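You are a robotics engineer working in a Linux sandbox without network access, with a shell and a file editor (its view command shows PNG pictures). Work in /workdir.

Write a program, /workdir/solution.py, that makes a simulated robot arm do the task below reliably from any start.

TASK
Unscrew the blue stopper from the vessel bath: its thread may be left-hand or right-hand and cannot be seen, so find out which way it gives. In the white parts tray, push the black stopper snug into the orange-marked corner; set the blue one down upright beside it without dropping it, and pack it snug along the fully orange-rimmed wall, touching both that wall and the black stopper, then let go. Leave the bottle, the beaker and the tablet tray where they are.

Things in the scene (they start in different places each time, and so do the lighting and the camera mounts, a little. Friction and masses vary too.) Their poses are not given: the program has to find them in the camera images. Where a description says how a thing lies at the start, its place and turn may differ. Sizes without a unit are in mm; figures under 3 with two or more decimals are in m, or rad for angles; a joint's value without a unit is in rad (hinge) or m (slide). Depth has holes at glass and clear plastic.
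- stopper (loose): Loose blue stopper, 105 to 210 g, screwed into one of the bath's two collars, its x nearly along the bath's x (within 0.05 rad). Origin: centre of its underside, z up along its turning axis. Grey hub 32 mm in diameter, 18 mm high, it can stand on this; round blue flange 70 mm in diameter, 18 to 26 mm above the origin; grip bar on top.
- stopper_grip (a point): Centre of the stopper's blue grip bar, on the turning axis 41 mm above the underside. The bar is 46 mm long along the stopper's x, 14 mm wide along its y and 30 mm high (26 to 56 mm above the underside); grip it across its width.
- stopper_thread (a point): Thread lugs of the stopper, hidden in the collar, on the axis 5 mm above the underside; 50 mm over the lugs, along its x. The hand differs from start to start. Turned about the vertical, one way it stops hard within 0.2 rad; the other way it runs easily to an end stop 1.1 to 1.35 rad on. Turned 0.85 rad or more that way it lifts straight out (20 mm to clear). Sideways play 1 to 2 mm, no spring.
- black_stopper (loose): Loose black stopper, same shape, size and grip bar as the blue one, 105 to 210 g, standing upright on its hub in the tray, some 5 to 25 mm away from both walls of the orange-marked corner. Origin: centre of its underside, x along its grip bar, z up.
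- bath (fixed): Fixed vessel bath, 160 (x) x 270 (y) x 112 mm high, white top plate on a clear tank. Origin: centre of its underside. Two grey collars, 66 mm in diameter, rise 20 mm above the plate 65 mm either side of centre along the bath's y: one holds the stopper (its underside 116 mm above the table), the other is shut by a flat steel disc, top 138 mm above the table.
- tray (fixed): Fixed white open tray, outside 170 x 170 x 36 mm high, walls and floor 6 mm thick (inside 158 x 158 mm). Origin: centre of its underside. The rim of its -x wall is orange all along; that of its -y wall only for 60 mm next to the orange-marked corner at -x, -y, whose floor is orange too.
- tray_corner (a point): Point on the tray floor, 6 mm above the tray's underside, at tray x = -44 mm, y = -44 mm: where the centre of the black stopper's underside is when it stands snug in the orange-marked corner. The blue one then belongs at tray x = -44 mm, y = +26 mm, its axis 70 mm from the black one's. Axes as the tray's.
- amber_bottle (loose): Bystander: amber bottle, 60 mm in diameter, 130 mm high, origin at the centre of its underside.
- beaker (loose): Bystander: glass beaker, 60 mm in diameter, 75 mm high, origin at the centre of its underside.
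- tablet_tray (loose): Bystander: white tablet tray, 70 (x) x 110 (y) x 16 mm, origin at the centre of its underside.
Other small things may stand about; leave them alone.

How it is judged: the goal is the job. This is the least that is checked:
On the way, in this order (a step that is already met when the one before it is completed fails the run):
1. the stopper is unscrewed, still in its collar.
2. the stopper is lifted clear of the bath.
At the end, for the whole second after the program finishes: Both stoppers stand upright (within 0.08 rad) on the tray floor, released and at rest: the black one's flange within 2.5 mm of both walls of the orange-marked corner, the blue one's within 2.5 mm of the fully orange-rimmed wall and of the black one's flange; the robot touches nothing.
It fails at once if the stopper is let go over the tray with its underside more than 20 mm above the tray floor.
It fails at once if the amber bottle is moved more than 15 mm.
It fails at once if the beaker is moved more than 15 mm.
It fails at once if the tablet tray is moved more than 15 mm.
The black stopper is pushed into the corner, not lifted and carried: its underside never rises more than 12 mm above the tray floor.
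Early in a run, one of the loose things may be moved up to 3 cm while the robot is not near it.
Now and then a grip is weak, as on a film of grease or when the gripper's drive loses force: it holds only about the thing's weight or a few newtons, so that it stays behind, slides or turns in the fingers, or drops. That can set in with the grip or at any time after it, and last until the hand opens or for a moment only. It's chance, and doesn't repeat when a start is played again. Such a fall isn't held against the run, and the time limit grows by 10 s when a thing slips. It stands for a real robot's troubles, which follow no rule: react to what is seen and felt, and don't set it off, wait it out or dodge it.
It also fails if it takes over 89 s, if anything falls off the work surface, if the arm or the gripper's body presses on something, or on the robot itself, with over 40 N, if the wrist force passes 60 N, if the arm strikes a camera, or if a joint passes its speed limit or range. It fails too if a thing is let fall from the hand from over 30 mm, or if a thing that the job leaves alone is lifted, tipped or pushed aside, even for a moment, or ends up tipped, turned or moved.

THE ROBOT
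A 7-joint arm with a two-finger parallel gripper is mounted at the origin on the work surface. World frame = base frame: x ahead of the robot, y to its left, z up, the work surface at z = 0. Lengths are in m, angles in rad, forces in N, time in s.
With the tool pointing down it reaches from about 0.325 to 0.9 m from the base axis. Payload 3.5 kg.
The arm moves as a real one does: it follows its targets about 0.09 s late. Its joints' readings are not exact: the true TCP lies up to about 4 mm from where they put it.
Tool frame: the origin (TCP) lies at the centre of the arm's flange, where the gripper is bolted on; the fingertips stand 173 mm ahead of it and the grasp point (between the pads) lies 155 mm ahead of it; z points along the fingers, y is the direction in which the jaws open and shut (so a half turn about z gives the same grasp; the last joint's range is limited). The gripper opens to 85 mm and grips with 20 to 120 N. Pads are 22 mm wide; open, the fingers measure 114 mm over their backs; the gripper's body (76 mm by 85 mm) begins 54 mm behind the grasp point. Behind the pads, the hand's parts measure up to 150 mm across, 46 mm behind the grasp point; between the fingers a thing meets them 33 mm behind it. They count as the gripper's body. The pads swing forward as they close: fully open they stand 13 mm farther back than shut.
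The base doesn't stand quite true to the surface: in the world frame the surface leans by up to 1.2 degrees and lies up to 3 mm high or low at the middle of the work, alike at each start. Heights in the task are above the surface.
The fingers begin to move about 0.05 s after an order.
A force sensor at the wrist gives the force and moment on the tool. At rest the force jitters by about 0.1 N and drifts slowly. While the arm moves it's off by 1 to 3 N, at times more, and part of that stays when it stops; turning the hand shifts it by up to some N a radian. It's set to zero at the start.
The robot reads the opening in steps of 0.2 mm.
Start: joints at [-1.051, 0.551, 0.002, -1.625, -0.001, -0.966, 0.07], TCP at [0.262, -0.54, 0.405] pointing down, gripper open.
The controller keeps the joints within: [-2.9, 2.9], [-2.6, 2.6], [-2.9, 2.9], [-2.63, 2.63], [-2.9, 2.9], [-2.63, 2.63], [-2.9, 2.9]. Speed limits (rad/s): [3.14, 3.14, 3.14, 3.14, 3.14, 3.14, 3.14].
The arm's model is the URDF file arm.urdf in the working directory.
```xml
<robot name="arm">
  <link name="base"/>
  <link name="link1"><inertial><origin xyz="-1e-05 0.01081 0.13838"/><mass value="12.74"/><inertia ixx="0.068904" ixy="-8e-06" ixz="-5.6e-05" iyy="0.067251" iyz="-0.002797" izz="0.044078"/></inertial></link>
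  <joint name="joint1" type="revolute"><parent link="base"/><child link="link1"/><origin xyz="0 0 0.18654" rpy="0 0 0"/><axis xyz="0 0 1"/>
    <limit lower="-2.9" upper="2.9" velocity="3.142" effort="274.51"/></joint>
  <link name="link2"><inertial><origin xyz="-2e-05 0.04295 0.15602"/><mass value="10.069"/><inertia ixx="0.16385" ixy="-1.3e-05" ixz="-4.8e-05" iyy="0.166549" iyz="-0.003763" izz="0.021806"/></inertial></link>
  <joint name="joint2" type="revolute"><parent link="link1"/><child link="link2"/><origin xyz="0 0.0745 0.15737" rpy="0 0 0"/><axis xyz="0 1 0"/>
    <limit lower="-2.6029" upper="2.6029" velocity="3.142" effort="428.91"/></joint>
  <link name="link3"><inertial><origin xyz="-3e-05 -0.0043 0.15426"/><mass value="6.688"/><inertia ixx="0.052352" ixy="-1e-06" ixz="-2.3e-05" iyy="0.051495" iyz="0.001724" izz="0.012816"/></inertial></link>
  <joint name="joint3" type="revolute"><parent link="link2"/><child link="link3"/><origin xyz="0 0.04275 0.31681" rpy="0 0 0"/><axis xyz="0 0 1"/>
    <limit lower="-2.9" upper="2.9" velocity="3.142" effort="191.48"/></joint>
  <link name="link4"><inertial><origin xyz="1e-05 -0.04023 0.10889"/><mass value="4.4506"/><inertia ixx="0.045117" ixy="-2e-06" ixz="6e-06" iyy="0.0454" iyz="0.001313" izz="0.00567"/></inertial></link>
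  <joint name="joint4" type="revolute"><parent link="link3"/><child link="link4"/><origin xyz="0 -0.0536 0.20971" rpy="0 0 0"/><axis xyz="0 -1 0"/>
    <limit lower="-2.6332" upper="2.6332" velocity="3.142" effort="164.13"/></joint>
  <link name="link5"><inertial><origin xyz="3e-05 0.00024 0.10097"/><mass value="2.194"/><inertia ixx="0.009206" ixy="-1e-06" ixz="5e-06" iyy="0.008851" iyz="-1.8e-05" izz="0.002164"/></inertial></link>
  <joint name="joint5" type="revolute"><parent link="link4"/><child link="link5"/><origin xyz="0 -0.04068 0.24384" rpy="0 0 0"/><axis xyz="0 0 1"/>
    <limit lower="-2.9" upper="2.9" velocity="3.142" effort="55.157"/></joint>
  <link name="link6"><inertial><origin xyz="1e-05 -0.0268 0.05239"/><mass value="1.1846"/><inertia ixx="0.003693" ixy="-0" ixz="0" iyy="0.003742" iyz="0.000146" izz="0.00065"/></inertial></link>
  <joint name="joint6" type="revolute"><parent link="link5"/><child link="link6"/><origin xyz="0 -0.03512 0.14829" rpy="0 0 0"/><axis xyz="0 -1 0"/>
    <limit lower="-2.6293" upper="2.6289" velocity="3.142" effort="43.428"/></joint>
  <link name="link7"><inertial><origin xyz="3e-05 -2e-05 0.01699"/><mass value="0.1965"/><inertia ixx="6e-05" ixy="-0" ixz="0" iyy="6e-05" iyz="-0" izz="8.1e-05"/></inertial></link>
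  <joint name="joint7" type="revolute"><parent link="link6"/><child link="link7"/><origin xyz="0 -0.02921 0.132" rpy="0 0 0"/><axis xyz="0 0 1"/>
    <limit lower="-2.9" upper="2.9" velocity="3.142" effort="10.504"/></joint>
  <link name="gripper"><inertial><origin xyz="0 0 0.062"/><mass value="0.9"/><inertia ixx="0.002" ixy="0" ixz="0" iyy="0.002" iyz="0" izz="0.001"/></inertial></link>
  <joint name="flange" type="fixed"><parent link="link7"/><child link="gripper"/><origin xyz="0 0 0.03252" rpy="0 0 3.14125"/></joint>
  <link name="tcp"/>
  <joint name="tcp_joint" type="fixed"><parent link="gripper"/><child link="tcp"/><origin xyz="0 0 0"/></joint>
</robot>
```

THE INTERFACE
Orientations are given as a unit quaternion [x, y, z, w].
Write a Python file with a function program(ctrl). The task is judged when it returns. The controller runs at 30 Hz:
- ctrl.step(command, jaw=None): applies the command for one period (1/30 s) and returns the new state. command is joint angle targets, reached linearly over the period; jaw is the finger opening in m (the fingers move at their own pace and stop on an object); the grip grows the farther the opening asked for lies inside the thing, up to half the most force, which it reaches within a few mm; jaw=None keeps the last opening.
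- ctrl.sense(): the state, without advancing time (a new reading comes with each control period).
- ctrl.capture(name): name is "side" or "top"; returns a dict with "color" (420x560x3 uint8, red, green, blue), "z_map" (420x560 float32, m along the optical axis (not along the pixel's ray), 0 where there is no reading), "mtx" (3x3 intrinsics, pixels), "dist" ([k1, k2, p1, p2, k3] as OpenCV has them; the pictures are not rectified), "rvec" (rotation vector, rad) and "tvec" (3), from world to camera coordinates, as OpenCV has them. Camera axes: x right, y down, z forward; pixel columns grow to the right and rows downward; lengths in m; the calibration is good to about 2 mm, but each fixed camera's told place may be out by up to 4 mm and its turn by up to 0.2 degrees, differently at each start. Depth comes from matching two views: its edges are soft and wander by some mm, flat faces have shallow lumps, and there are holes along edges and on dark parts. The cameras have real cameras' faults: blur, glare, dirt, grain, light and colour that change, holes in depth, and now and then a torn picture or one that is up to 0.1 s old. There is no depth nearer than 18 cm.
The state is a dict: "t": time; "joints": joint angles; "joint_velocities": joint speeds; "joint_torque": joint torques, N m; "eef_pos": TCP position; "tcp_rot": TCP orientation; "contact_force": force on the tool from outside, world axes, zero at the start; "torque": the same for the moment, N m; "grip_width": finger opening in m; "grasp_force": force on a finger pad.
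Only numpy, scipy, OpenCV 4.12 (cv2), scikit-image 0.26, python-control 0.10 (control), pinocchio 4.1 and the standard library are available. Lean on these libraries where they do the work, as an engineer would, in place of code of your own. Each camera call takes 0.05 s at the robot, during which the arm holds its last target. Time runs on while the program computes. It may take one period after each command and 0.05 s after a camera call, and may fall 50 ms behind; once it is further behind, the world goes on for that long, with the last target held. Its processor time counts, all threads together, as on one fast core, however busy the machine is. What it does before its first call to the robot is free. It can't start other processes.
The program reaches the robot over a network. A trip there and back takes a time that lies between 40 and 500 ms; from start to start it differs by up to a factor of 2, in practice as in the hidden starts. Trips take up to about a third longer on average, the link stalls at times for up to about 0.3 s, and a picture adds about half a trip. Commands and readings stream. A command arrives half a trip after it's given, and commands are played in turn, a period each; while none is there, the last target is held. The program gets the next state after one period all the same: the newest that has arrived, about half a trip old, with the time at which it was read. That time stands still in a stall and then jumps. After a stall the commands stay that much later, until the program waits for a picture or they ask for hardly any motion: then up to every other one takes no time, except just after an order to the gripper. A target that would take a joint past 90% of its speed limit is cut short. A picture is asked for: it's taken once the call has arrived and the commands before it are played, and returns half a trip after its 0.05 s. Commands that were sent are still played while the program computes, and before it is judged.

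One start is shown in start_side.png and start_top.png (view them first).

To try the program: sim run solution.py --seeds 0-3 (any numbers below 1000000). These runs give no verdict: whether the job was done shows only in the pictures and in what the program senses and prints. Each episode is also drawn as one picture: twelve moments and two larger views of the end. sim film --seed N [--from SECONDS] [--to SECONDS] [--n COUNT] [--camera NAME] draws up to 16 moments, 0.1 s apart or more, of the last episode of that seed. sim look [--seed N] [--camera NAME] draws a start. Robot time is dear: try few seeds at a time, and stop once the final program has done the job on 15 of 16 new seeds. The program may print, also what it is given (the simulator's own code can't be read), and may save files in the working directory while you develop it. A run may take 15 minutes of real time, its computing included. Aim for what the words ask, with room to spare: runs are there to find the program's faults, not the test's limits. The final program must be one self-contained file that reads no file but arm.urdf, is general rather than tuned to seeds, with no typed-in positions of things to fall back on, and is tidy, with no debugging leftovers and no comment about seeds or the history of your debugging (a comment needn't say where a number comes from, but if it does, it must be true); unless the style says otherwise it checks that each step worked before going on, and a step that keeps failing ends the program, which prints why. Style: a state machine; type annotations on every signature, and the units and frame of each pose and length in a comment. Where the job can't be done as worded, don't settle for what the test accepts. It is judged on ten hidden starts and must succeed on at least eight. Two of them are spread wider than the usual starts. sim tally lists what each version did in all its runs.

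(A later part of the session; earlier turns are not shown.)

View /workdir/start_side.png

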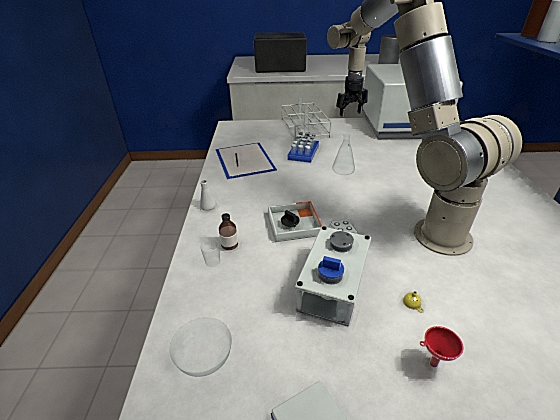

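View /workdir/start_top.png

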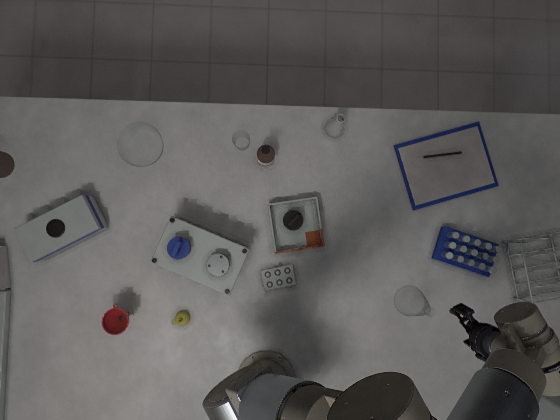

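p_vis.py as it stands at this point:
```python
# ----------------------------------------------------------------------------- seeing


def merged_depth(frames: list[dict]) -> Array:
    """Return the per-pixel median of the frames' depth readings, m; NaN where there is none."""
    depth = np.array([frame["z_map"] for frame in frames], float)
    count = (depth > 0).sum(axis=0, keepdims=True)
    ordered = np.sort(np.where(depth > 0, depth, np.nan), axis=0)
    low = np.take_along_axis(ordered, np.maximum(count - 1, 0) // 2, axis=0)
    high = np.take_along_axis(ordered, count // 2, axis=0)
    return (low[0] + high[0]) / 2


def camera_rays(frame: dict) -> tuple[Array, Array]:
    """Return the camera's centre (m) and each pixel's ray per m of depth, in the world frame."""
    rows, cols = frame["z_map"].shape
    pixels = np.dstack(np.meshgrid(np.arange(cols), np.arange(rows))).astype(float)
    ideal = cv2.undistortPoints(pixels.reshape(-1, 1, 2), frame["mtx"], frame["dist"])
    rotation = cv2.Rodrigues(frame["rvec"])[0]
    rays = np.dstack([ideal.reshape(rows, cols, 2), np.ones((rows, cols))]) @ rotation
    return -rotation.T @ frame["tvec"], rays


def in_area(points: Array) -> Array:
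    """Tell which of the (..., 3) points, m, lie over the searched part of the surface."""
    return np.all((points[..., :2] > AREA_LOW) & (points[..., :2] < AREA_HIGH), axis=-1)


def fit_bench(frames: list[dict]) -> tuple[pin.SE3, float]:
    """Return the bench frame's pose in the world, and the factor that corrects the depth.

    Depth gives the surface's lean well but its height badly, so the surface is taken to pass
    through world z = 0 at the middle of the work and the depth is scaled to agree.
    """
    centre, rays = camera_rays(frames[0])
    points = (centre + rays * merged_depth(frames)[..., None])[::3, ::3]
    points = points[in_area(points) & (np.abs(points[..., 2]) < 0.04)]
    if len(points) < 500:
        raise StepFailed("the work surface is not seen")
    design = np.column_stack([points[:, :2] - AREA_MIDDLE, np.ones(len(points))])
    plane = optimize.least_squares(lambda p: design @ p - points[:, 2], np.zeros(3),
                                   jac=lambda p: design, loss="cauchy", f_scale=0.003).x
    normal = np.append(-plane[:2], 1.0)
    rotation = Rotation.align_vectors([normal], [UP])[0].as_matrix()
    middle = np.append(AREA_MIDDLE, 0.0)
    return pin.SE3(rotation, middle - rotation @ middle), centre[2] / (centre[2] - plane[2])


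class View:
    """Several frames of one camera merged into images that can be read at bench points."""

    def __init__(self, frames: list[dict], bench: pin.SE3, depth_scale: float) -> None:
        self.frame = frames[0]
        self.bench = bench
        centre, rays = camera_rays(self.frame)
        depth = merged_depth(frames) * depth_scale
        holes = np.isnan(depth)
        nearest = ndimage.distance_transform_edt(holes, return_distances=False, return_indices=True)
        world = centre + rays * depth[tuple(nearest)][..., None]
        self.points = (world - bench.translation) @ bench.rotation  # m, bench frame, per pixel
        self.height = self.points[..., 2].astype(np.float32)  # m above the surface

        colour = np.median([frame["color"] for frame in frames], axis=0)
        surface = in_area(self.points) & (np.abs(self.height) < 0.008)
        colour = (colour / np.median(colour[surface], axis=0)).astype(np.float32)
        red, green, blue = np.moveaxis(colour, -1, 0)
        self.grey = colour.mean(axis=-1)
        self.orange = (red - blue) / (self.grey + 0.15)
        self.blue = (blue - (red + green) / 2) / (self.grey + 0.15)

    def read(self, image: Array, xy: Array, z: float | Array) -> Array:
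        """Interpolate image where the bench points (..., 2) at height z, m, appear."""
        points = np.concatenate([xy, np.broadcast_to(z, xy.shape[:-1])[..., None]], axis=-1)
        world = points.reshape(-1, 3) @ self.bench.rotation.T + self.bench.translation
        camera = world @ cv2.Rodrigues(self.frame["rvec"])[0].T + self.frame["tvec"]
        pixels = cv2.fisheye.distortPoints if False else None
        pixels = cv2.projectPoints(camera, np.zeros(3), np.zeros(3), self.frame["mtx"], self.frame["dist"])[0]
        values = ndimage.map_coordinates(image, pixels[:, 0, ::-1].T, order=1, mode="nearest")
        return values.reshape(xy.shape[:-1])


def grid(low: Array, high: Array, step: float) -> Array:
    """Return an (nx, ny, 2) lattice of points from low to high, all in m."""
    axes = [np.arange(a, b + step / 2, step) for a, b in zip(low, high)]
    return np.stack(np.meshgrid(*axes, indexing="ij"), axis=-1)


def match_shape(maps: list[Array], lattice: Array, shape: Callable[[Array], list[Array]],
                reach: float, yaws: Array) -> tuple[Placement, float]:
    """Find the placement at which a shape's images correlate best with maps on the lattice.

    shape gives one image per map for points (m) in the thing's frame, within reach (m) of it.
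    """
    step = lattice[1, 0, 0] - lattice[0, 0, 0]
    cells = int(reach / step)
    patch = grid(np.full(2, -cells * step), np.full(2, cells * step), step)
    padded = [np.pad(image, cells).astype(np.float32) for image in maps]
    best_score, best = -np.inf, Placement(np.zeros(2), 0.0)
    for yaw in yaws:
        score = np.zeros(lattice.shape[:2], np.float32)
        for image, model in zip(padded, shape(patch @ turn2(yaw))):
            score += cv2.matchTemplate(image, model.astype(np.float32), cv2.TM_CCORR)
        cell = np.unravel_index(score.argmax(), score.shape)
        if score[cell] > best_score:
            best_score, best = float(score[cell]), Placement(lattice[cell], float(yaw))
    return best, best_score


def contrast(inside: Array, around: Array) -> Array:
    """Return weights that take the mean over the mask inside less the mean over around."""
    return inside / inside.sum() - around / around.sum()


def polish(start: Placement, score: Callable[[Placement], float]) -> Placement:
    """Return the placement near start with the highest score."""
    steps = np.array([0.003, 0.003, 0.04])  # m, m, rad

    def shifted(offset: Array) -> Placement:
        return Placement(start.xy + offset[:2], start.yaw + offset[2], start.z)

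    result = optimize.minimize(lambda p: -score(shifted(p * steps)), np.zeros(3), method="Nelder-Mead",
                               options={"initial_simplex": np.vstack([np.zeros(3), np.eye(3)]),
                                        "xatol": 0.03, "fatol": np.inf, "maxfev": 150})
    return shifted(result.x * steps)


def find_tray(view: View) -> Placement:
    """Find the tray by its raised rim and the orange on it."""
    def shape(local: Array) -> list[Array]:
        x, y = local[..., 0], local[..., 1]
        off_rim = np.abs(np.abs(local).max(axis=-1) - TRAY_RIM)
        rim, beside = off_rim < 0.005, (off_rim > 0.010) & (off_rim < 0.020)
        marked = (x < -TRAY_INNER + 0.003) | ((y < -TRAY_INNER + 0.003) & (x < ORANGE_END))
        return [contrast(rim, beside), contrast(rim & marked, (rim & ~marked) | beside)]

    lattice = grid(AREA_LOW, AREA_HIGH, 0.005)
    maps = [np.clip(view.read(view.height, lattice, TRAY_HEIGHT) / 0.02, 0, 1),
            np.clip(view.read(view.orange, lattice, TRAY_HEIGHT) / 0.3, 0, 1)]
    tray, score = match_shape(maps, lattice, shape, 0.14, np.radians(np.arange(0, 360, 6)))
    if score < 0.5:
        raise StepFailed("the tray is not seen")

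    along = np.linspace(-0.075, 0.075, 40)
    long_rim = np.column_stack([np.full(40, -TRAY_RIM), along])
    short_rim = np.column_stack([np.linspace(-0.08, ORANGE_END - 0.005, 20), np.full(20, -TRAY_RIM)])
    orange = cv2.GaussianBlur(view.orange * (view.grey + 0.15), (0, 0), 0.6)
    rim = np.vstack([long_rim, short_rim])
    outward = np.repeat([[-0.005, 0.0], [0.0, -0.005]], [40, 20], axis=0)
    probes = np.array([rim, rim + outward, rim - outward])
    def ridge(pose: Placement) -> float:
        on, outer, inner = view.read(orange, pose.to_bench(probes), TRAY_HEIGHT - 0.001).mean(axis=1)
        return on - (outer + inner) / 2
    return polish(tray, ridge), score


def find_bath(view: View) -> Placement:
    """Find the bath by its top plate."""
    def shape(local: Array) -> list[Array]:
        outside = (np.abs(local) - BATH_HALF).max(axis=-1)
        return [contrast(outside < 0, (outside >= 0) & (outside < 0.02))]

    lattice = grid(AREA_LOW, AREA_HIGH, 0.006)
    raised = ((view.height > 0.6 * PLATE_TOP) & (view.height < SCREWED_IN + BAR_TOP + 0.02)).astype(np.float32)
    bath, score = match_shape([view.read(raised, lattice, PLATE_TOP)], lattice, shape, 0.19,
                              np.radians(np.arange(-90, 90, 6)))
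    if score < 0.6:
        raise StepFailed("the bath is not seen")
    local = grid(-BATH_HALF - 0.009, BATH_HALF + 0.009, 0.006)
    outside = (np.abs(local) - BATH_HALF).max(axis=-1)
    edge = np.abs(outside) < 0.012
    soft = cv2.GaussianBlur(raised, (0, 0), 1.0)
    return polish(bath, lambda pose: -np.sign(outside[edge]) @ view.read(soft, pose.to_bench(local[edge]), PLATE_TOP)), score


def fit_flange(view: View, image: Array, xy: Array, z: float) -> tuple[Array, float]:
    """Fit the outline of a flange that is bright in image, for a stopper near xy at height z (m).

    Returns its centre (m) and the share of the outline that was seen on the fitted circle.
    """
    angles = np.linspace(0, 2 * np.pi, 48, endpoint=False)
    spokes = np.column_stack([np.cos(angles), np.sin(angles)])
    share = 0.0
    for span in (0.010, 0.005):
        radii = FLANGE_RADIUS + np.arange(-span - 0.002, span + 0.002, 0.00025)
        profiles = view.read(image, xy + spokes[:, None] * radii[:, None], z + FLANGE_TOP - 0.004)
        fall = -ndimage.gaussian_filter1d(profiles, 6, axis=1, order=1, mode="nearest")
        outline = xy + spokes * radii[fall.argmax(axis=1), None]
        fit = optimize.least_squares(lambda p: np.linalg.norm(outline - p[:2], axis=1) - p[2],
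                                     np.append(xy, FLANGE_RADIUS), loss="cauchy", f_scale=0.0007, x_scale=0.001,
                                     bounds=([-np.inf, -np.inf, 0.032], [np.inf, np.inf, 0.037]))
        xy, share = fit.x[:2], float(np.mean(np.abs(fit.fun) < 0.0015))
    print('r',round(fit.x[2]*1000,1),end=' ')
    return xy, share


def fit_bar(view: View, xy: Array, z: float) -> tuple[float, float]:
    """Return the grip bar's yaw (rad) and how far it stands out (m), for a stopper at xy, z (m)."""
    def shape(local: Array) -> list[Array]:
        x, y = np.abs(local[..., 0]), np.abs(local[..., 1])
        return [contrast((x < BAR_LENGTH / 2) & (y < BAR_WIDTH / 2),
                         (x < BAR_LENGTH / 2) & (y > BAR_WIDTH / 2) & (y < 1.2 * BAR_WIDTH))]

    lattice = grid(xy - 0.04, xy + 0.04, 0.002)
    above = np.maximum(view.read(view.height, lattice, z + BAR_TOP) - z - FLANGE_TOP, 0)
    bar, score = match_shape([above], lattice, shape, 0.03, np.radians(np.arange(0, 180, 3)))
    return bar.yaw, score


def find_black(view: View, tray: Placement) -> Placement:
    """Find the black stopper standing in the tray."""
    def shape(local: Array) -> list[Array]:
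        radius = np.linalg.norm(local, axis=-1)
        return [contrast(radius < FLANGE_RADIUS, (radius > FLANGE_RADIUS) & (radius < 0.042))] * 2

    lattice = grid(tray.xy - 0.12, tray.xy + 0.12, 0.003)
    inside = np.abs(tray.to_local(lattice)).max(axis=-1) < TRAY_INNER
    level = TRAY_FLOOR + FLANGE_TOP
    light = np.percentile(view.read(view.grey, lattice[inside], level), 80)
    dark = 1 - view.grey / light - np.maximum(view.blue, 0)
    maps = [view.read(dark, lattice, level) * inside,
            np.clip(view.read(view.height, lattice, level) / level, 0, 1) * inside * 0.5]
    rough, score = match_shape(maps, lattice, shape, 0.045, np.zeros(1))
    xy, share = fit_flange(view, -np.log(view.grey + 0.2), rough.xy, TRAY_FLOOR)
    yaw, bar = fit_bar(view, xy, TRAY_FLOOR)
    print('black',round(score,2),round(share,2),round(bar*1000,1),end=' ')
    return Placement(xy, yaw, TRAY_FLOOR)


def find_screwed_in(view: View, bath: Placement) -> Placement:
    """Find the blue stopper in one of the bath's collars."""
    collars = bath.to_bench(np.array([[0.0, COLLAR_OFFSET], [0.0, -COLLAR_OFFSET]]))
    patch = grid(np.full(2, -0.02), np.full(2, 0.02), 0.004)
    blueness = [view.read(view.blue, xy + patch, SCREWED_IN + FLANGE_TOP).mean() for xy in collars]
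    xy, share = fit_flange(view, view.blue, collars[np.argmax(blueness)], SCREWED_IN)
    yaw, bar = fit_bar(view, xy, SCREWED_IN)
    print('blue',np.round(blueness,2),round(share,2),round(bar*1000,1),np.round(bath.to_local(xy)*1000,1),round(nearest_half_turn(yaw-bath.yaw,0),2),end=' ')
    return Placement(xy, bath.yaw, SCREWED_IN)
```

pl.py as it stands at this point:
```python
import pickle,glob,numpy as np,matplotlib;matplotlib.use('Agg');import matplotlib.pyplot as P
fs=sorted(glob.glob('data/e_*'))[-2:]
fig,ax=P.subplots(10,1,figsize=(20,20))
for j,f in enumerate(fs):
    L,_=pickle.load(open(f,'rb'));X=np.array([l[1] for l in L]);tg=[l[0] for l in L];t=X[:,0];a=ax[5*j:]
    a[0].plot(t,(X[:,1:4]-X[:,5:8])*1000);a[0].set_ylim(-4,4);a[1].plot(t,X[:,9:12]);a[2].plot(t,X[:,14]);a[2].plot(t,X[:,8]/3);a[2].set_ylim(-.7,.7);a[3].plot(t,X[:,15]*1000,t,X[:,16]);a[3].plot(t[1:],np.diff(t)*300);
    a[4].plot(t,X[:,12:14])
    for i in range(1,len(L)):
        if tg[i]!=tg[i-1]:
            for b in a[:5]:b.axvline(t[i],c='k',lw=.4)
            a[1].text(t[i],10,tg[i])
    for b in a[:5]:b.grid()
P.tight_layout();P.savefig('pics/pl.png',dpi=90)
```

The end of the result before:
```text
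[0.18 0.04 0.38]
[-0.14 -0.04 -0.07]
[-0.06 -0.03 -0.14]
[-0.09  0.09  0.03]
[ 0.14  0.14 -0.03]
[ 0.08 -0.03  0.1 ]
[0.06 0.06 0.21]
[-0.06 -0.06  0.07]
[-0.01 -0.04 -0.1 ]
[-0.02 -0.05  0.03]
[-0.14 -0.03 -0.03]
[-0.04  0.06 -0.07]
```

```bash
cd /workdir; python3 - <<'E'
s=open('p_vis.py').read()
s=s.replace('''        camera = world @ cv2.Rodrigues(self.frame["rvec"])[0].T + self.frame["tvec"]
        pixels = cv2.fisheye.distortPoints if False else None
        pixels = cv2.projectPoints(camera, np.zeros(3), np.zeros(3), self.frame["mtx"], self.frame["dist"])[0]
''','''        pixels = cv2.projectPoints(world, *(self.frame[key] for key in ("rvec", "tvec", "mtx", "dist")))[0]
''')
s=s.replace('''    def ridge(pose''','''
    def ridge(pose''').replace('''    return polish(tray, ridge), score''','''
    return polish(tray, ridge)''')
s=s.replace('''    return polish(bath, lambda pose: -np.sign(outside[edge]) @ view.read(soft, pose.to_bench(local[edge]), PLATE_TOP)), score''','''    weights = -np.sign(outside[edge])
    return polish(bath, lambda pose: weights @ view.read(soft, pose.to_bench(local[edge]), PLATE_TOP))''')
s=s.replace("    print('r',round(fit.x[2]*1000,1),end=' ')\n","")
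s=s.replace('''    print('black',round(score,2),round(share,2),round(bar*1000,1),end=' ')
''','''    if score < 0.25 or bar < 0.005:
        raise StepFailed("the black stopper is not seen standing in the tray")
''')
i=s.index('def find_screwed_in')
s=s[:i]+'''def find_blue(view: View, bath: Placement, tray: Placement) -> Placement:
    """Find the blue stopper."""
    def shape(local: Array) -> list[Array]:
        radius = np.linalg.norm(local, axis=-1)
        return [contrast(radius < 0.028, (radius > 0.040) & (radius < 0.050))]

    lattice = grid(AREA_LOW, AREA_HIGH, 0.004)
    blue = np.clip(view.blue / 0.25, 0, 1) * (view.height > 0.015) * (view.height < 0.22)
    on_bath = np.all(np.abs(bath.to_local(lattice)) < BATH_HALF, axis=-1)
    level = np.where(on_bath, SCREWED_IN, 0.0) + FLANGE_TOP
    rough, score = match_shape([view.read(blue, lattice, level)], lattice, shape, 0.052, np.zeros(1))
    if score < 0.4:
        raise StepFailed("the blue stopper is not seen")
    z = 0.0
    if np.all(np.abs(bath.to_local(rough.xy)) < BATH_HALF):
        z = SCREWED_IN
    elif np.all(np.abs(tray.to_local(rough.xy)) < TRAY_INNER):
        z = TRAY_FLOOR
    xy, share = fit_flange(view, view.blue, rough.xy, z)
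    yaw, bar = fit_bar(view, xy, z)
    return Placement(xy, yaw, z)


'''
open('p_vis.py','w').write(s)
E
cat > p_hand.py <<'E'
# ----------------------------------------------------------------------------- moving

PERIOD = 1 / 30  # s
FINGER_LENGTH = 0.173  # m, TCP to the tips of the shut fingers along tool z
FORCE_LEVER = 0.19  # m, wrist sensor to where a held stopper is pushed on
MOVING_JOINTS = [0, 1, 3, 4, 5, 6]  # joint 3 stays put, which takes up the redundancy
JOINT_LIMITS = np.array([2.9, 2.6, 2.9, 2.63, 2.9, 2.63, 2.9]) - 0.03  # rad
JAW_CLEAR = 0.040  # m, opening with which the fingers go over a grip bar
TIP_SETBACK = 0.003  # m by which the tips stand farther back at that opening than on a bar
YIELD_RATE = np.array([0.0006, 0.0006, 0.00015])  # m/s per N along bench x, y, z
TWIST_YIELD_RATE = 0.12  # rad/s per N m


class Hand:
    """Moves the gripper, pointing down, and reads what it feels.

    A position is that of the tips of the shut fingers, m, in the bench frame. The yaw is that of
    tool x, which runs along a gripped bar.
    """

    def __init__(self, ctrl: Any, bench: pin.SE3) -> None:
        self.ctrl = ctrl
        self.bench = bench
        self.model = pin.buildModelFromUrdf("arm.urdf")
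        self.data = self.model.createData()
        self.tcp = self.model.getFrameId("tcp")
        self.jaw = JAW_CLEAR  # m, ordered opening
        self.gripping = False  # whether a grip bar should be between the pads
        self.zero = np.zeros(4)  # the load that counts as no contact
        self.loads: list[Array] = []  # the latest readings: force (N), then twist about z (N m)
        self.time = -1.0  # s, of the newest state
        state = ctrl.sense()
        self.joints = np.array(state["joints"], float)  # rad, as ordered
        self.take(state)
        self.target, self.target_yaw = self.position.copy(), self.yaw

    def take(self, state: dict) -> None:
        """Store a state from the controller."""
        self.fresh = state["t"] > self.time
        self.time = state["t"]
        self.width = state["grip_width"]  # m
        to_bench = self.bench.rotation.T
        tool = to_bench @ Rotation.from_quat(state["tcp_rot"]).as_matrix()
        self.position = self.bench.actInv(np.array(state["eef_pos"], float)) + FINGER_LENGTH * tool[:, 2]
        yaw = np.arctan2(tool[1, 0], tool[0, 0])
        expected = state["joints"][0] - state["joints"][6]
        self.yaw = expected + (yaw - expected + np.pi) % (2 * np.pi) - np.pi
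        # The sideways force is taken from the moment, which drifts far less as the hand turns.
        force, moment = to_bench @ state["contact_force"], to_bench @ state["torque"]
        load = np.array([-moment[1] / FORCE_LEVER, moment[0] / FORCE_LEVER, force[2], moment[2]])
        self.loads = self.loads[-5:] + [load]

    @property
    def force(self) -> Array:
        """The force on the hand since the last tare, N, bench frame."""
        return (np.mean(self.loads[-2:], axis=0) - self.zero)[:3]

    @property
    def twist(self) -> float:
        """The moment on the hand about bench z since the last tare, N m."""
        return self.loads[-1][3] - self.zero[3]

    def solve(self) -> Array:
        """Return the joint angles, rad, that put the hand at its target."""
        tool = Rotation.from_euler("xz", [np.pi, self.target_yaw]).as_matrix()
        goal = self.bench * pin.SE3(tool, self.target - FINGER_LENGTH * tool[:, 2])
        joints = self.joints.copy()
        for _ in range(3):
            jacobian = pin.computeFrameJacobian(self.model, self.data, joints, self.tcp, pin.LOCAL)
            pin.framesForwardKinematics(self.model, self.data, joints)
            error = pin.log(self.data.oMf[self.tcp].actInv(goal)).vector
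            joints[MOVING_JOINTS] += np.linalg.solve(jacobian[:, MOVING_JOINTS], error)
        return joints

    def tick(self, velocity: Array | float = 0.0, spin: float = 0.0) -> None:
        """Move the target at velocity (m/s) and spin (rad/s) for one period."""
        before = self.target, self.target_yaw
        self.target, self.target_yaw = self.target + velocity * PERIOD, self.target_yaw + spin * PERIOD
        joints = self.solve()
        if np.any(np.abs(joints) > JOINT_LIMITS) or np.abs(joints - self.joints).max() > 2.7 * PERIOD:
            self.target, self.target_yaw = before
            raise StepFailed("the arm cannot follow")
        self.joints = joints
        self.take(self.ctrl.step(joints, self.jaw))
        if self.gripping and abs(self.width - BAR_WIDTH) > 0.004:
            self.gripping = False
            raise StepFailed(f"the grip was lost (opening {self.width * 1000:.0f} mm)")

    def hold(self, seconds: float) -> None:
        """Stay put."""
        for _ in range(round(seconds / PERIOD)):
            self.tick()

    def settle(self) -> None:
        """Wait until the readings show that the hand has arrived."""
        for _ in range(30):
            self.tick()
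            if np.linalg.norm(self.target - self.position) < 0.0006:
                break

    def tare(self) -> None:
        """Come to rest and count the present load as no contact."""
        self.settle()
        self.hold(0.25)
        self.zero = np.mean(self.loads, axis=0)

    def move(self, goal: Array, yaw: float | None = None, speed: float = 0.35) -> None:
        """Go in a straight line to goal (m) and yaw (rad), at a mean speed (m/s), through free space."""
        start, start_yaw = self.target, self.target_yaw
        way, turn = goal - start, 0.0 if yaw is None else yaw - start_yaw
        length = np.linalg.norm(way)
        steps = int(max(length / speed, 2.0 * np.sqrt(length), abs(turn), 0.2) / PERIOD)
        phase = np.linspace(0, 1, steps + 1)
        unloaded = self.force
        for share in np.diff(phase**3 * (10 - 15 * phase + 6 * phase**2)):
            self.tick(way * share / PERIOD, turn * share / PERIOD)
            if abs(self.force[2] - unloaded[2]) > 25 or np.linalg.norm((self.force - unloaded)[:2]) > 20:
                self.target = self.position.copy()
                raise StepFailed("the hand met something on its way")

    def giving(self, push: Array) -> Array:
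        """Return the velocity, m/s, that brings the hand's push on its surroundings to push (N)."""
        return np.clip(YIELD_RATE * (self.force + push), -0.012, 0.012) * self.fresh

    def advance(self, direction: Array, distance: float, lead: float, threshold: float,
                push: Array | None = None) -> bool:
        """Feel along a unit direction for distance (m); return whether threshold (N) was met.

        The target runs at most lead (m) ahead of the reported position, which sets the speed and
        bounds the force however late the link is. Across the way the hand keeps up push (N), if given.
        """
        end = self.target @ direction + distance
        deadline = self.time + 2.0 + 0.7 * distance / lead
        while self.position @ direction < end - 0.0007:
            if -self.force @ direction > threshold:
                return True
            if self.time > deadline:
                raise StepFailed("the hand makes no headway")
            room = min(end, self.position @ direction + lead) - self.target @ direction
            velocity = direction * np.clip(room / PERIOD, 0, lead / 0.17)
            if push is not None:
                across = self.giving(push)
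                velocity = velocity + across - direction * (across @ direction)
            self.tick(velocity)
        return False

    def press(self, push: Array, tolerance: float, seconds: float, twist_free: bool = False) -> bool:
        """Give way until the hand pushes with push (N) within tolerance (N), or time runs out."""
        calm = 0
        for _ in range(round(seconds / PERIOD)):
            self.tick(self.giving(push), TWIST_YIELD_RATE * self.twist * twist_free * self.fresh)
            calm = calm + self.fresh if np.abs(self.force + push).max() < tolerance else 0
            if calm >= 6:
                return True
        return False

    def turn(self, sense: float, angle: float, lead: float) -> bool:
        """Turn about z (sense +1 or -1) by angle (rad), giving way sideways; return whether a stop was met.

        The target runs at most lead (rad) ahead of the reported yaw.
        """
        end = sense * self.target_yaw + angle
        deadline = self.time + 2.0 + 0.7 * angle / lead
        while sense * self.target_yaw < end - 1e-6:
            if -sense * self.twist > 0.35:
                return True
            if self.time > deadline:
                raise StepFailed("the hand makes no headway in turning")
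            room = min(end, sense * self.yaw + lead) - sense * self.target_yaw
            self.tick(self.giving(np.zeros(3)), sense * np.clip(room / PERIOD, 0, lead / 0.17))
        return False

    def close(self) -> None:
        """Close the fingers on a grip bar, letting it centre the hand."""
        for opening in np.arange(self.jaw, BAR_WIDTH - 0.006, -0.0015):
            self.jaw = opening
            self.tick(self.giving(np.zeros(3)))
        self.jaw = 0.0
        self.press(np.zeros(3), 1.5, 2.0, twist_free=True)
        if abs(self.width - BAR_WIDTH) > 0.003:
            raise StepFailed(f"the grip bar is not between the pads (opening {self.width * 1000:.0f} mm)")
        self.gripping = True

    def open(self) -> None:
        """Open the fingers and wait until they are open."""
        self.gripping = False
        self.jaw = JAW_CLEAR
        for _ in range(45):
            self.tick()
            if self.width > JAW_CLEAR - 0.003:
                break


E
cat > p_job.py <<'E'
# ----------------------------------------------------------------------------- the job

TRAVEL_HEIGHT = 0.21  # m, fingertips above the surface between places
GRIP_HEIGHT = FLANGE_TOP + 0.005  # m, fingertips above a gripped stopper's underside
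SET_DOWN_SPOT = np.array([-0.010, 0.031])  # m, tray frame: clear of the walls and the black stopper
SEAT_APPROACH = 0.009  # m from its seat, along tray x and y, at which a stopper starts to feel its way
SEAT_TOLERANCE = 0.0017  # m, largest gap in the picture that counts as snug
UNSCREWED = 0.95  # rad from the bath's x
WEIGHT = 1.2  # N that the hand leaves to the floor after setting a stopper down
MAX_ATTEMPTS = 4


class State(Enum):
    INSPECT = auto()
    GRIP_BLACK = auto()
    PUSH_BLACK = auto()
    GRIP_BLUE = auto()
    UNSCREW = auto()
    LIFT = auto()
    CARRY = auto()
    SET_DOWN = auto()
    PACK_BLUE = auto()
    DONE = auto()


class Job:
    """The state machine. Each state returns the next one; a failed one leads back to INSPECT."""

    def __init__(self, ctrl: Any) -> None:
        self.ctrl = ctrl
        frames = self.capture()
        self.bench, self.depth_scale = fit_bench(frames)
        view = View(frames, self.bench, self.depth_scale)
        self.tray = find_tray(view)
        self.bath = find_bath(view)
        self.black = find_black(view, self.tray)
        self.blue = find_blue(view, self.bath, self.tray)
        self.hand = Hand(ctrl, self.bench)
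        self.home = self.hand.target.copy()  # m, where the arm is out of the camera's way
        self.felt_offset = 0.0  # m, heights as the arm feels them less the true ones
        self.opening_sense = 1.0  # the way about z in which the thread is thought to give
        self.bar_yaw = self.bath.yaw  # rad, of the blue stopper in its collar as last known

    def capture(self) -> list[dict]:
        """Take enough frames for their median to outvote a torn one."""
        return [self.ctrl.capture("top") for _ in range(3)]

    def look(self) -> View:
        """Look down on the bench."""
        self.hand.settle()
        return View(self.capture(), self.bench, self.depth_scale)

    def travel(self, xy: Array, yaw: float, speed: float = 0.35) -> None:
        """Rise to the travel height and go to xy (m) and yaw (rad) there."""
        hand = self.hand
        if hand.target[2] < TRAVEL_HEIGHT - 0.005:
            hand.move(np.append(hand.target[:2], TRAVEL_HEIGHT))
        hand.move(np.append(xy, TRAVEL_HEIGHT), yaw, speed)

    @staticmethod
    def easy_yaw(yaw: float, xy: Array) -> float:
        """Return the hand's yaw (rad) for a bar of that yaw at xy (m) that turns the wrist least."""
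        return nearest_half_turn(yaw, np.arctan2(xy[1], xy[0]))

    def grip(self, stopper: Placement, yaw: float) -> None:
        """Grip an upright stopper's bar with the hand at yaw (rad), finding its height by touch."""
        hand = self.hand
        self.travel(stopper.xy, yaw)
        base = stopper.z + self.felt_offset
        hand.move(np.append(stopper.xy, base + BAR_TOP + 0.008))
        hand.tare()
        flange = base + FLANGE_TOP - TIP_SETBACK
        if hand.advance(-UP, hand.target[2] - flange - 0.010, 0.0035, 4.0):
            hand.target = hand.position + 0.003 * UP
            raise StepFailed("the fingers landed on something above the flange")
        if not hand.advance(-UP, 0.022, 0.0015, 2.5):
            raise StepFailed("the fingers did not meet the flange")
        touched = hand.position[2] + TIP_SETBACK - FLANGE_TOP
        self.felt_offset = touched - stopper.z
        hand.move(np.append(stopper.xy, touched + GRIP_HEIGHT))
        hand.tare()
        hand.close()

    def slide(self, local: Array, down: float) -> None:
        """Slide the gripped stopper over the tray floor to local (m, tray frame), pressing down (N)."""
        hand = self.hand
        way = np.append(self.tray.to_bench(local) - hand.target[:2], 0.0)
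        length = np.linalg.norm(way)
        if length > 0.002:
            hand.advance(way / length, length, 0.007, 6.0, -down * UP)

    def seat(self, down: float) -> None:
        """Slide the gripped stopper along tray -x, then -y, until it is snug both ways, and let go."""
        hand = self.hand
        push = -down * UP
        for index in (0, 1):
            direction = -self.tray.axis(index)
            if not hand.advance(direction, SEAT_APPROACH + 0.014, 0.003, 4.5, push):
                raise StepFailed(f"the stopper met nothing along tray -{'xy'[index]}")
            push = push + 2.5 * direction
            hand.press(push, 1.5, 1.5)
        inward = -self.tray.axis(0) - self.tray.axis(1)
        if not hand.press(4.0 * inward - down * UP, 1.2, 2.5):
            raise StepFailed("the stopper does not bear on both sides")
        hand.press(1.2 * inward - down * UP, 0.8, 1.5)
        hand.open()

    def inspect(self) -> State:
        """Clear the camera's view, look, and choose what remains to be done."""
        self.travel(self.home[:2], self.easy_yaw(self.hand.target_yaw, self.home), 0.45)
        view = self.look()
        self.black = find_black(view, self.tray)
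        self.blue = find_blue(view, self.bath, self.tray)
        black, blue = self.tray.to_local(self.black.xy), self.tray.to_local(self.blue.xy)
        black_gaps = black - BLACK_SEAT
        blue_gaps = np.array([blue[0] - BLUE_SEAT[0], np.linalg.norm(blue - black) - 2 * FLANGE_RADIUS])
        print(f"{self.hand.time:.1f} s: gaps, mm: black {np.round(black_gaps * 1000, 1)}, "
              f"blue {np.round(blue_gaps * 1000, 1)}")
        if black_gaps.max() > SEAT_TOLERANCE:
            return State.GRIP_BLACK
        return State.GRIP_BLUE if blue_gaps.max() > SEAT_TOLERANCE else State.DONE

    def grip_black(self) -> State:
        """Take a last look from close by, in case the black stopper has moved, and grip it."""
        yaw = self.easy_yaw(self.black.yaw, self.black.xy)
        homeward = self.home[:2] - self.black.xy
        self.travel(self.black.xy + 0.16 * homeward / np.linalg.norm(homeward), yaw)
        self.black = find_black(self.look(), self.tray)
        self.grip(self.black, self.easy_yaw(self.black.yaw, self.black.xy))
        return State.PUSH_BLACK

    def push_black(self) -> State:
        """Push the black stopper along the floor into the marked corner."""
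        self.slide(np.minimum(self.tray.to_local(self.black.xy), BLACK_SEAT + SEAT_APPROACH), 0.0)
        self.seat(0.0)
        return State.INSPECT

    def in_collar(self) -> bool:
        """Tell whether the blue stopper was last seen in a collar."""
        return bool(np.linalg.norm(np.abs(self.bath.to_local(self.blue.xy)) - [0, COLLAR_OFFSET]) < 0.008)

    def grip_blue(self) -> State:
        """Grip the blue stopper where it stands."""
        if self.in_collar():
            aligned = self.easy_yaw(self.bath.yaw, self.blue.xy)
            self.grip(self.blue, nearest_half_turn(self.bar_yaw, aligned))
            return State.UNSCREW
        self.grip(self.blue, self.easy_yaw(self.blue.yaw, self.blue.xy))
        return State.PACK_BLUE if self.blue.z == TRAY_FLOOR else State.LIFT

    def unscrew(self) -> State:
        """Turn the stopper one way and, if that stops at once, the other, as far as its end stop."""
        hand = self.hand
        aligned = self.easy_yaw(self.bath.yaw, self.blue.xy)
        for sense in (self.opening_sense, -self.opening_sense):
            self.opening_sense = sense
            try:
                # Slowly where a stop may come, briskly in between.
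                for until, lead in ((0.3, 0.05), (1.0, 0.12), (1.45, 0.05)):
                    if hand.turn(sense, max(until - sense * (hand.target_yaw - aligned), 0.0), lead):
                        break
            finally:
                self.bar_yaw = hand.yaw
            if sense * (hand.yaw - aligned) > UNSCREWED:
                hand.turn(-sense, sense * (hand.target_yaw - hand.yaw) + 0.07, 0.08)
                hand.press(np.zeros(3), 1.5, 1.5)
                self.bar_yaw = hand.yaw
                return State.LIFT
        raise StepFailed("the stopper gives in neither direction")

    def lift(self) -> State:
        """Draw the stopper straight up, feeling for a catch until it is clear of the collar."""
        hand = self.hand
        if hand.advance(UP, 0.022, 0.004, 10.0, np.zeros(3)):
            hand.target = hand.position - 0.001 * UP
            raise StepFailed("the stopper does not come out")
        hand.move(np.append(hand.target[:2], TRAVEL_HEIGHT))
        return State.CARRY

    def carry(self) -> State:
        """Bring the stopper over the free part of the tray."""
        spot = self.tray.to_bench(SET_DOWN_SPOT)
        self.travel(spot, self.easy_yaw(self.tray.yaw, spot), 0.2)
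        return State.SET_DOWN

    def set_down(self) -> State:
        """Lower the stopper until the tray floor is felt; it may hang low in the fingers."""
        hand = self.hand
        standing = TRAY_FLOOR + GRIP_HEIGHT + self.felt_offset
        hand.move(np.append(hand.target[:2], standing + 0.032))
        hand.tare()
        if not (hand.advance(-UP, 0.026, 0.0035, 3.0) or hand.advance(-UP, 0.018, 0.0015, 3.0)):
            raise StepFailed("the tray floor was not felt")
        hand.target = hand.position.copy()
        hand.zero[2] += WEIGHT
        hand.press(np.zeros(3), 1.0, 1.5)
        print(f"landed {1000*(hand.position[2]-standing):.1f}")
        if hand.position[2] > standing + 0.012:
            raise StepFailed("the stopper has slid down in the fingers")
        return State.PACK_BLUE

    def pack_blue(self) -> State:
        """Slide the blue stopper against the orange wall, then along it against the black one."""
        start = self.tray.to_local(self.hand.target[:2])
        ready = BLUE_SEAT + SEAT_APPROACH - [0.0, 0.002]
        if start[1] < BLUE_SEAT[1] - 0.004:
            self.slide(np.array([start[0], ready[1]]), 0.0)
        self.slide(ready, 0.0)
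        self.seat(0.0)
        return State.INSPECT

    def run(self) -> None:
        """Run the states until the job is done or one of them has been tried too often."""
        attempts = dict.fromkeys(State, 0)
        state = State.GRIP_BLACK
        while state is not State.DONE:
            attempts[state] += 1
            if attempts[state] > MAX_ATTEMPTS * (3 if state is State.INSPECT else 1):
                raise StepFailed(f"{state.name} has not worked in {attempts[state] - 1} tries")
            try:
                state = getattr(self, state.name.lower())()
            except StepFailed as failure:
                print(f"{self.hand.time:.1f} s: {state.name} failed: {failure}")
                self.hand.open()
                state = State.INSPECT


def program(ctrl: Any) -> None:
    """Do the job, or print why it could not be done."""
    try:
        Job(ctrl).run()
        print("Done: both stoppers are seen snug in the tray.")
    except StepFailed as failure:
        print(f"Stopped: {failure}")
E
cat > dev_tail.py <<'E'

import pickle,time,sys,os
_program=program
class Tap:
    def __init__(s,c): s.c=c;s.log=[];s.caps=[];s.job=None
    def sense(s): return s.c.sense()
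    def capture(s,n):
        f=s.c.capture(n);s.caps.append((n,s.c.sense()['t'],f));return f
    def step(s,q,j=None):
        st=s.c.step(q,j);f=sys._getframe(1);h=f.f_locals['self'];names=[]
        while f.f_code.co_name!='run': names.append(f.f_code.co_name);f=f.f_back
        s.job=f.f_locals['self']
        s.log.append((names[-1],names[1] if len(names)>1 else '',np.r_[st['t'],h.target,h.target_yaw,h.position,h.yaw,h.force,h.twist,st['grip_width'],st['grasp_force'],st['contact_force']]))
        return st
def program(ctrl):
    t=Tap(ctrl)
    try:_program(t)
    finally:
        out=[];last=None
        for l in t.log:
            if l[0]!=last: out.append(f'{l[0]}@{l[2][0]:.1f}');last=l[0]
        print(' '.join(out)); name=f'data/r_{time.time():.2f}.pkl';print(name, 'offset',t.job and round(t.job.felt_offset*1000,1))
        pickle.dump((t.log,t.caps),open(name,'wb'))
E
cat > mk.sh <<'E'
cat p_head.py p_vis.py p_hand.py p_job.py > solution.py; cat solution.py dev_tail.py > dev.py
E
cat > pl.py <<'E'
import pickle,sys,numpy as np,matplotlib;matplotlib.use('Agg');import matplotlib.pyplot as P
L,_=pickle.load(open(sys.argv[1],'rb'))
if len(sys.argv)>2:L=[l for l in L if float(sys.argv[2])<l[2][0]<float(sys.argv[3])]
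X=np.array([l[2] for l in L]);tg=[l[:2] for l in L];t=X[:,0]
fig,a=P.subplots(5,1,figsize=(20,13))
a[0].plot(t,(X[:,1:4]-X[:,5:8])*1000);a[0].set_ylim(-6,6);a[1].plot(t,X[:,9:12]);a[2].plot(t,X[:,12]);a[2].plot(t,X[:,8]);a[3].plot(t,X[:,13]*1000,t,X[:,14]);a[4].plot(t,X[:,7])
for i in range(1,len(L)):
    if tg[i]!=tg[i-1]:
        for b in a:b.axvline(t[i],c='k',lw=.3)
        a[4].text(t[i],X[:,7].min(),'.'.join(tg[i]),rotation=90,size=9)
for b in a:b.grid(axis='y')
P.tight_layout();P.savefig('pics/pl.png',dpi=90)
E
sh mk.sh; sim run dev.py --seeds 0-3
```

```text
seed 0: ran (65.9 s, 1.21 s of it while the program computed)
  peaks (forces smoothed over 0.04 s; joint_speed as a share of its limit): {'wrist_N': 11.81, 'joint_speed': 0.64}
  printed:
    24.9 s: gaps, mm: black [-1.1  0.6], blue [220.3 456.5]
    landed 0.8
    63.9 s: gaps, mm: black [-1.5  1.1], blue [-1.1 -0.3]
    Done: both stoppers are seen snug in the tray.
    grip_black@1.1 push_black@11.1 inspect@22.0 grip_blue@25.5 unscrew@35.9 lift@42.6 carry@44.2 set_down@46.4 pack_blue@51.4 inspect@61.0
    data/r_1799224632.77.pkl offset -2.7
seed 1: ran (81.64 s, 2.12 s of it while the program computed)
  peaks (forces smoothed over 0.04 s; joint_speed as a share of its limit): {'wrist_N': 13.04, 'joint_speed': 0.47}
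  printed:
    24.1 s: gaps, mm: black [-1.7  0. ], blue [ 73.5 378.5]
    landed 1.1
    54.6 s: PACK_BLUE failed: the stopper does not bear on both sides
    57.6 s: gaps, mm: black [-1.8  0.4], blue [-1.6  6. ]
    79.2 s: gaps, mm: black [-1.4 -0.1], blue [-1.6  0. ]
    Done: both stoppers are seen snug in the tray.
    grip_black@1.1 push_black@12.2 inspect@21.8 grip_blue@24.7 unscrew@34.3 lift@39.3 carry@41.0 set_down@42.8 pack_blue@47.2 open@54.7 inspect@55.0 grip_blue@58.4 pack_blue@67.8 inspect@76.5
    data/r_1799224647.43.pkl offset -2.0
seed 2: ran (70.33 s, 1.42 s of it while the program computed)
  peaks (forces smoothed over 0.04 s; joint_speed as a share of its limit): {'wrist_N': 15.29, 'joint_speed': 0.58}
  printed:
    26.6 s: gaps, mm: black [-1.4 -0. ], blue [  2.2 502.5]
    landed -0.1
    68.1 s: gaps, mm: black [-1.3 -0.8], blue [-2.   1.1]
    Done: both stoppers are seen snug in the tray.
    grip_black@1.2 push_black@12.5 inspect@23.9 grip_blue@27.4 unscrew@38.1 lift@45.0 carry@46.8 set_down@49.3 pack_blue@55.3 inspect@65.3
    data/r_1799224628.24.pkl offset -1.7
seed 3: ran (73.57 s, 1.49 s of it while the program computed)
  peaks (forces smoothed over 0.04 s; joint_speed as a share of its limit): {'wrist_N': 12.31, 'joint_speed': 0.4}
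  printed:
    23.5 s: gaps, mm: black [-0.4  0.5], blue [118.  226.4]
    38.1 s: LIFT failed: the grip was lost (opening 9 mm)
    41.9 s: gaps, mm: black [-0.4  0.5], blue [117.3 225.5]
    landed 0.0
    71.5 s: gaps, mm: black [-0.5  0.1], blue [0.8 0.6]
    Done: both stoppers are seen snug in the tray.
    grip_black@1.0 push_black@11.6 inspect@21.4 grip_blue@24.2 unscrew@32.4 lift@36.7 open@38.1 inspect@38.5 grip_blue@42.5 unscrew@51.8 lift@52.5 carry@54.0 set_down@55.0 pack_blue@60.1 inspect@68.6
    data/r_1799224650.79.pkl offset -2.5
seed 0 drawn, picture: /workdir/pics/film_18_0.png
seed 1 drawn, picture: /workdir/pics/film_18_1.png
seed 2 drawn, picture: /workdir/pics/film_18_2.png
seed 3 drawn, picture: /workdir/pics/film_18_3.png
4 run
```

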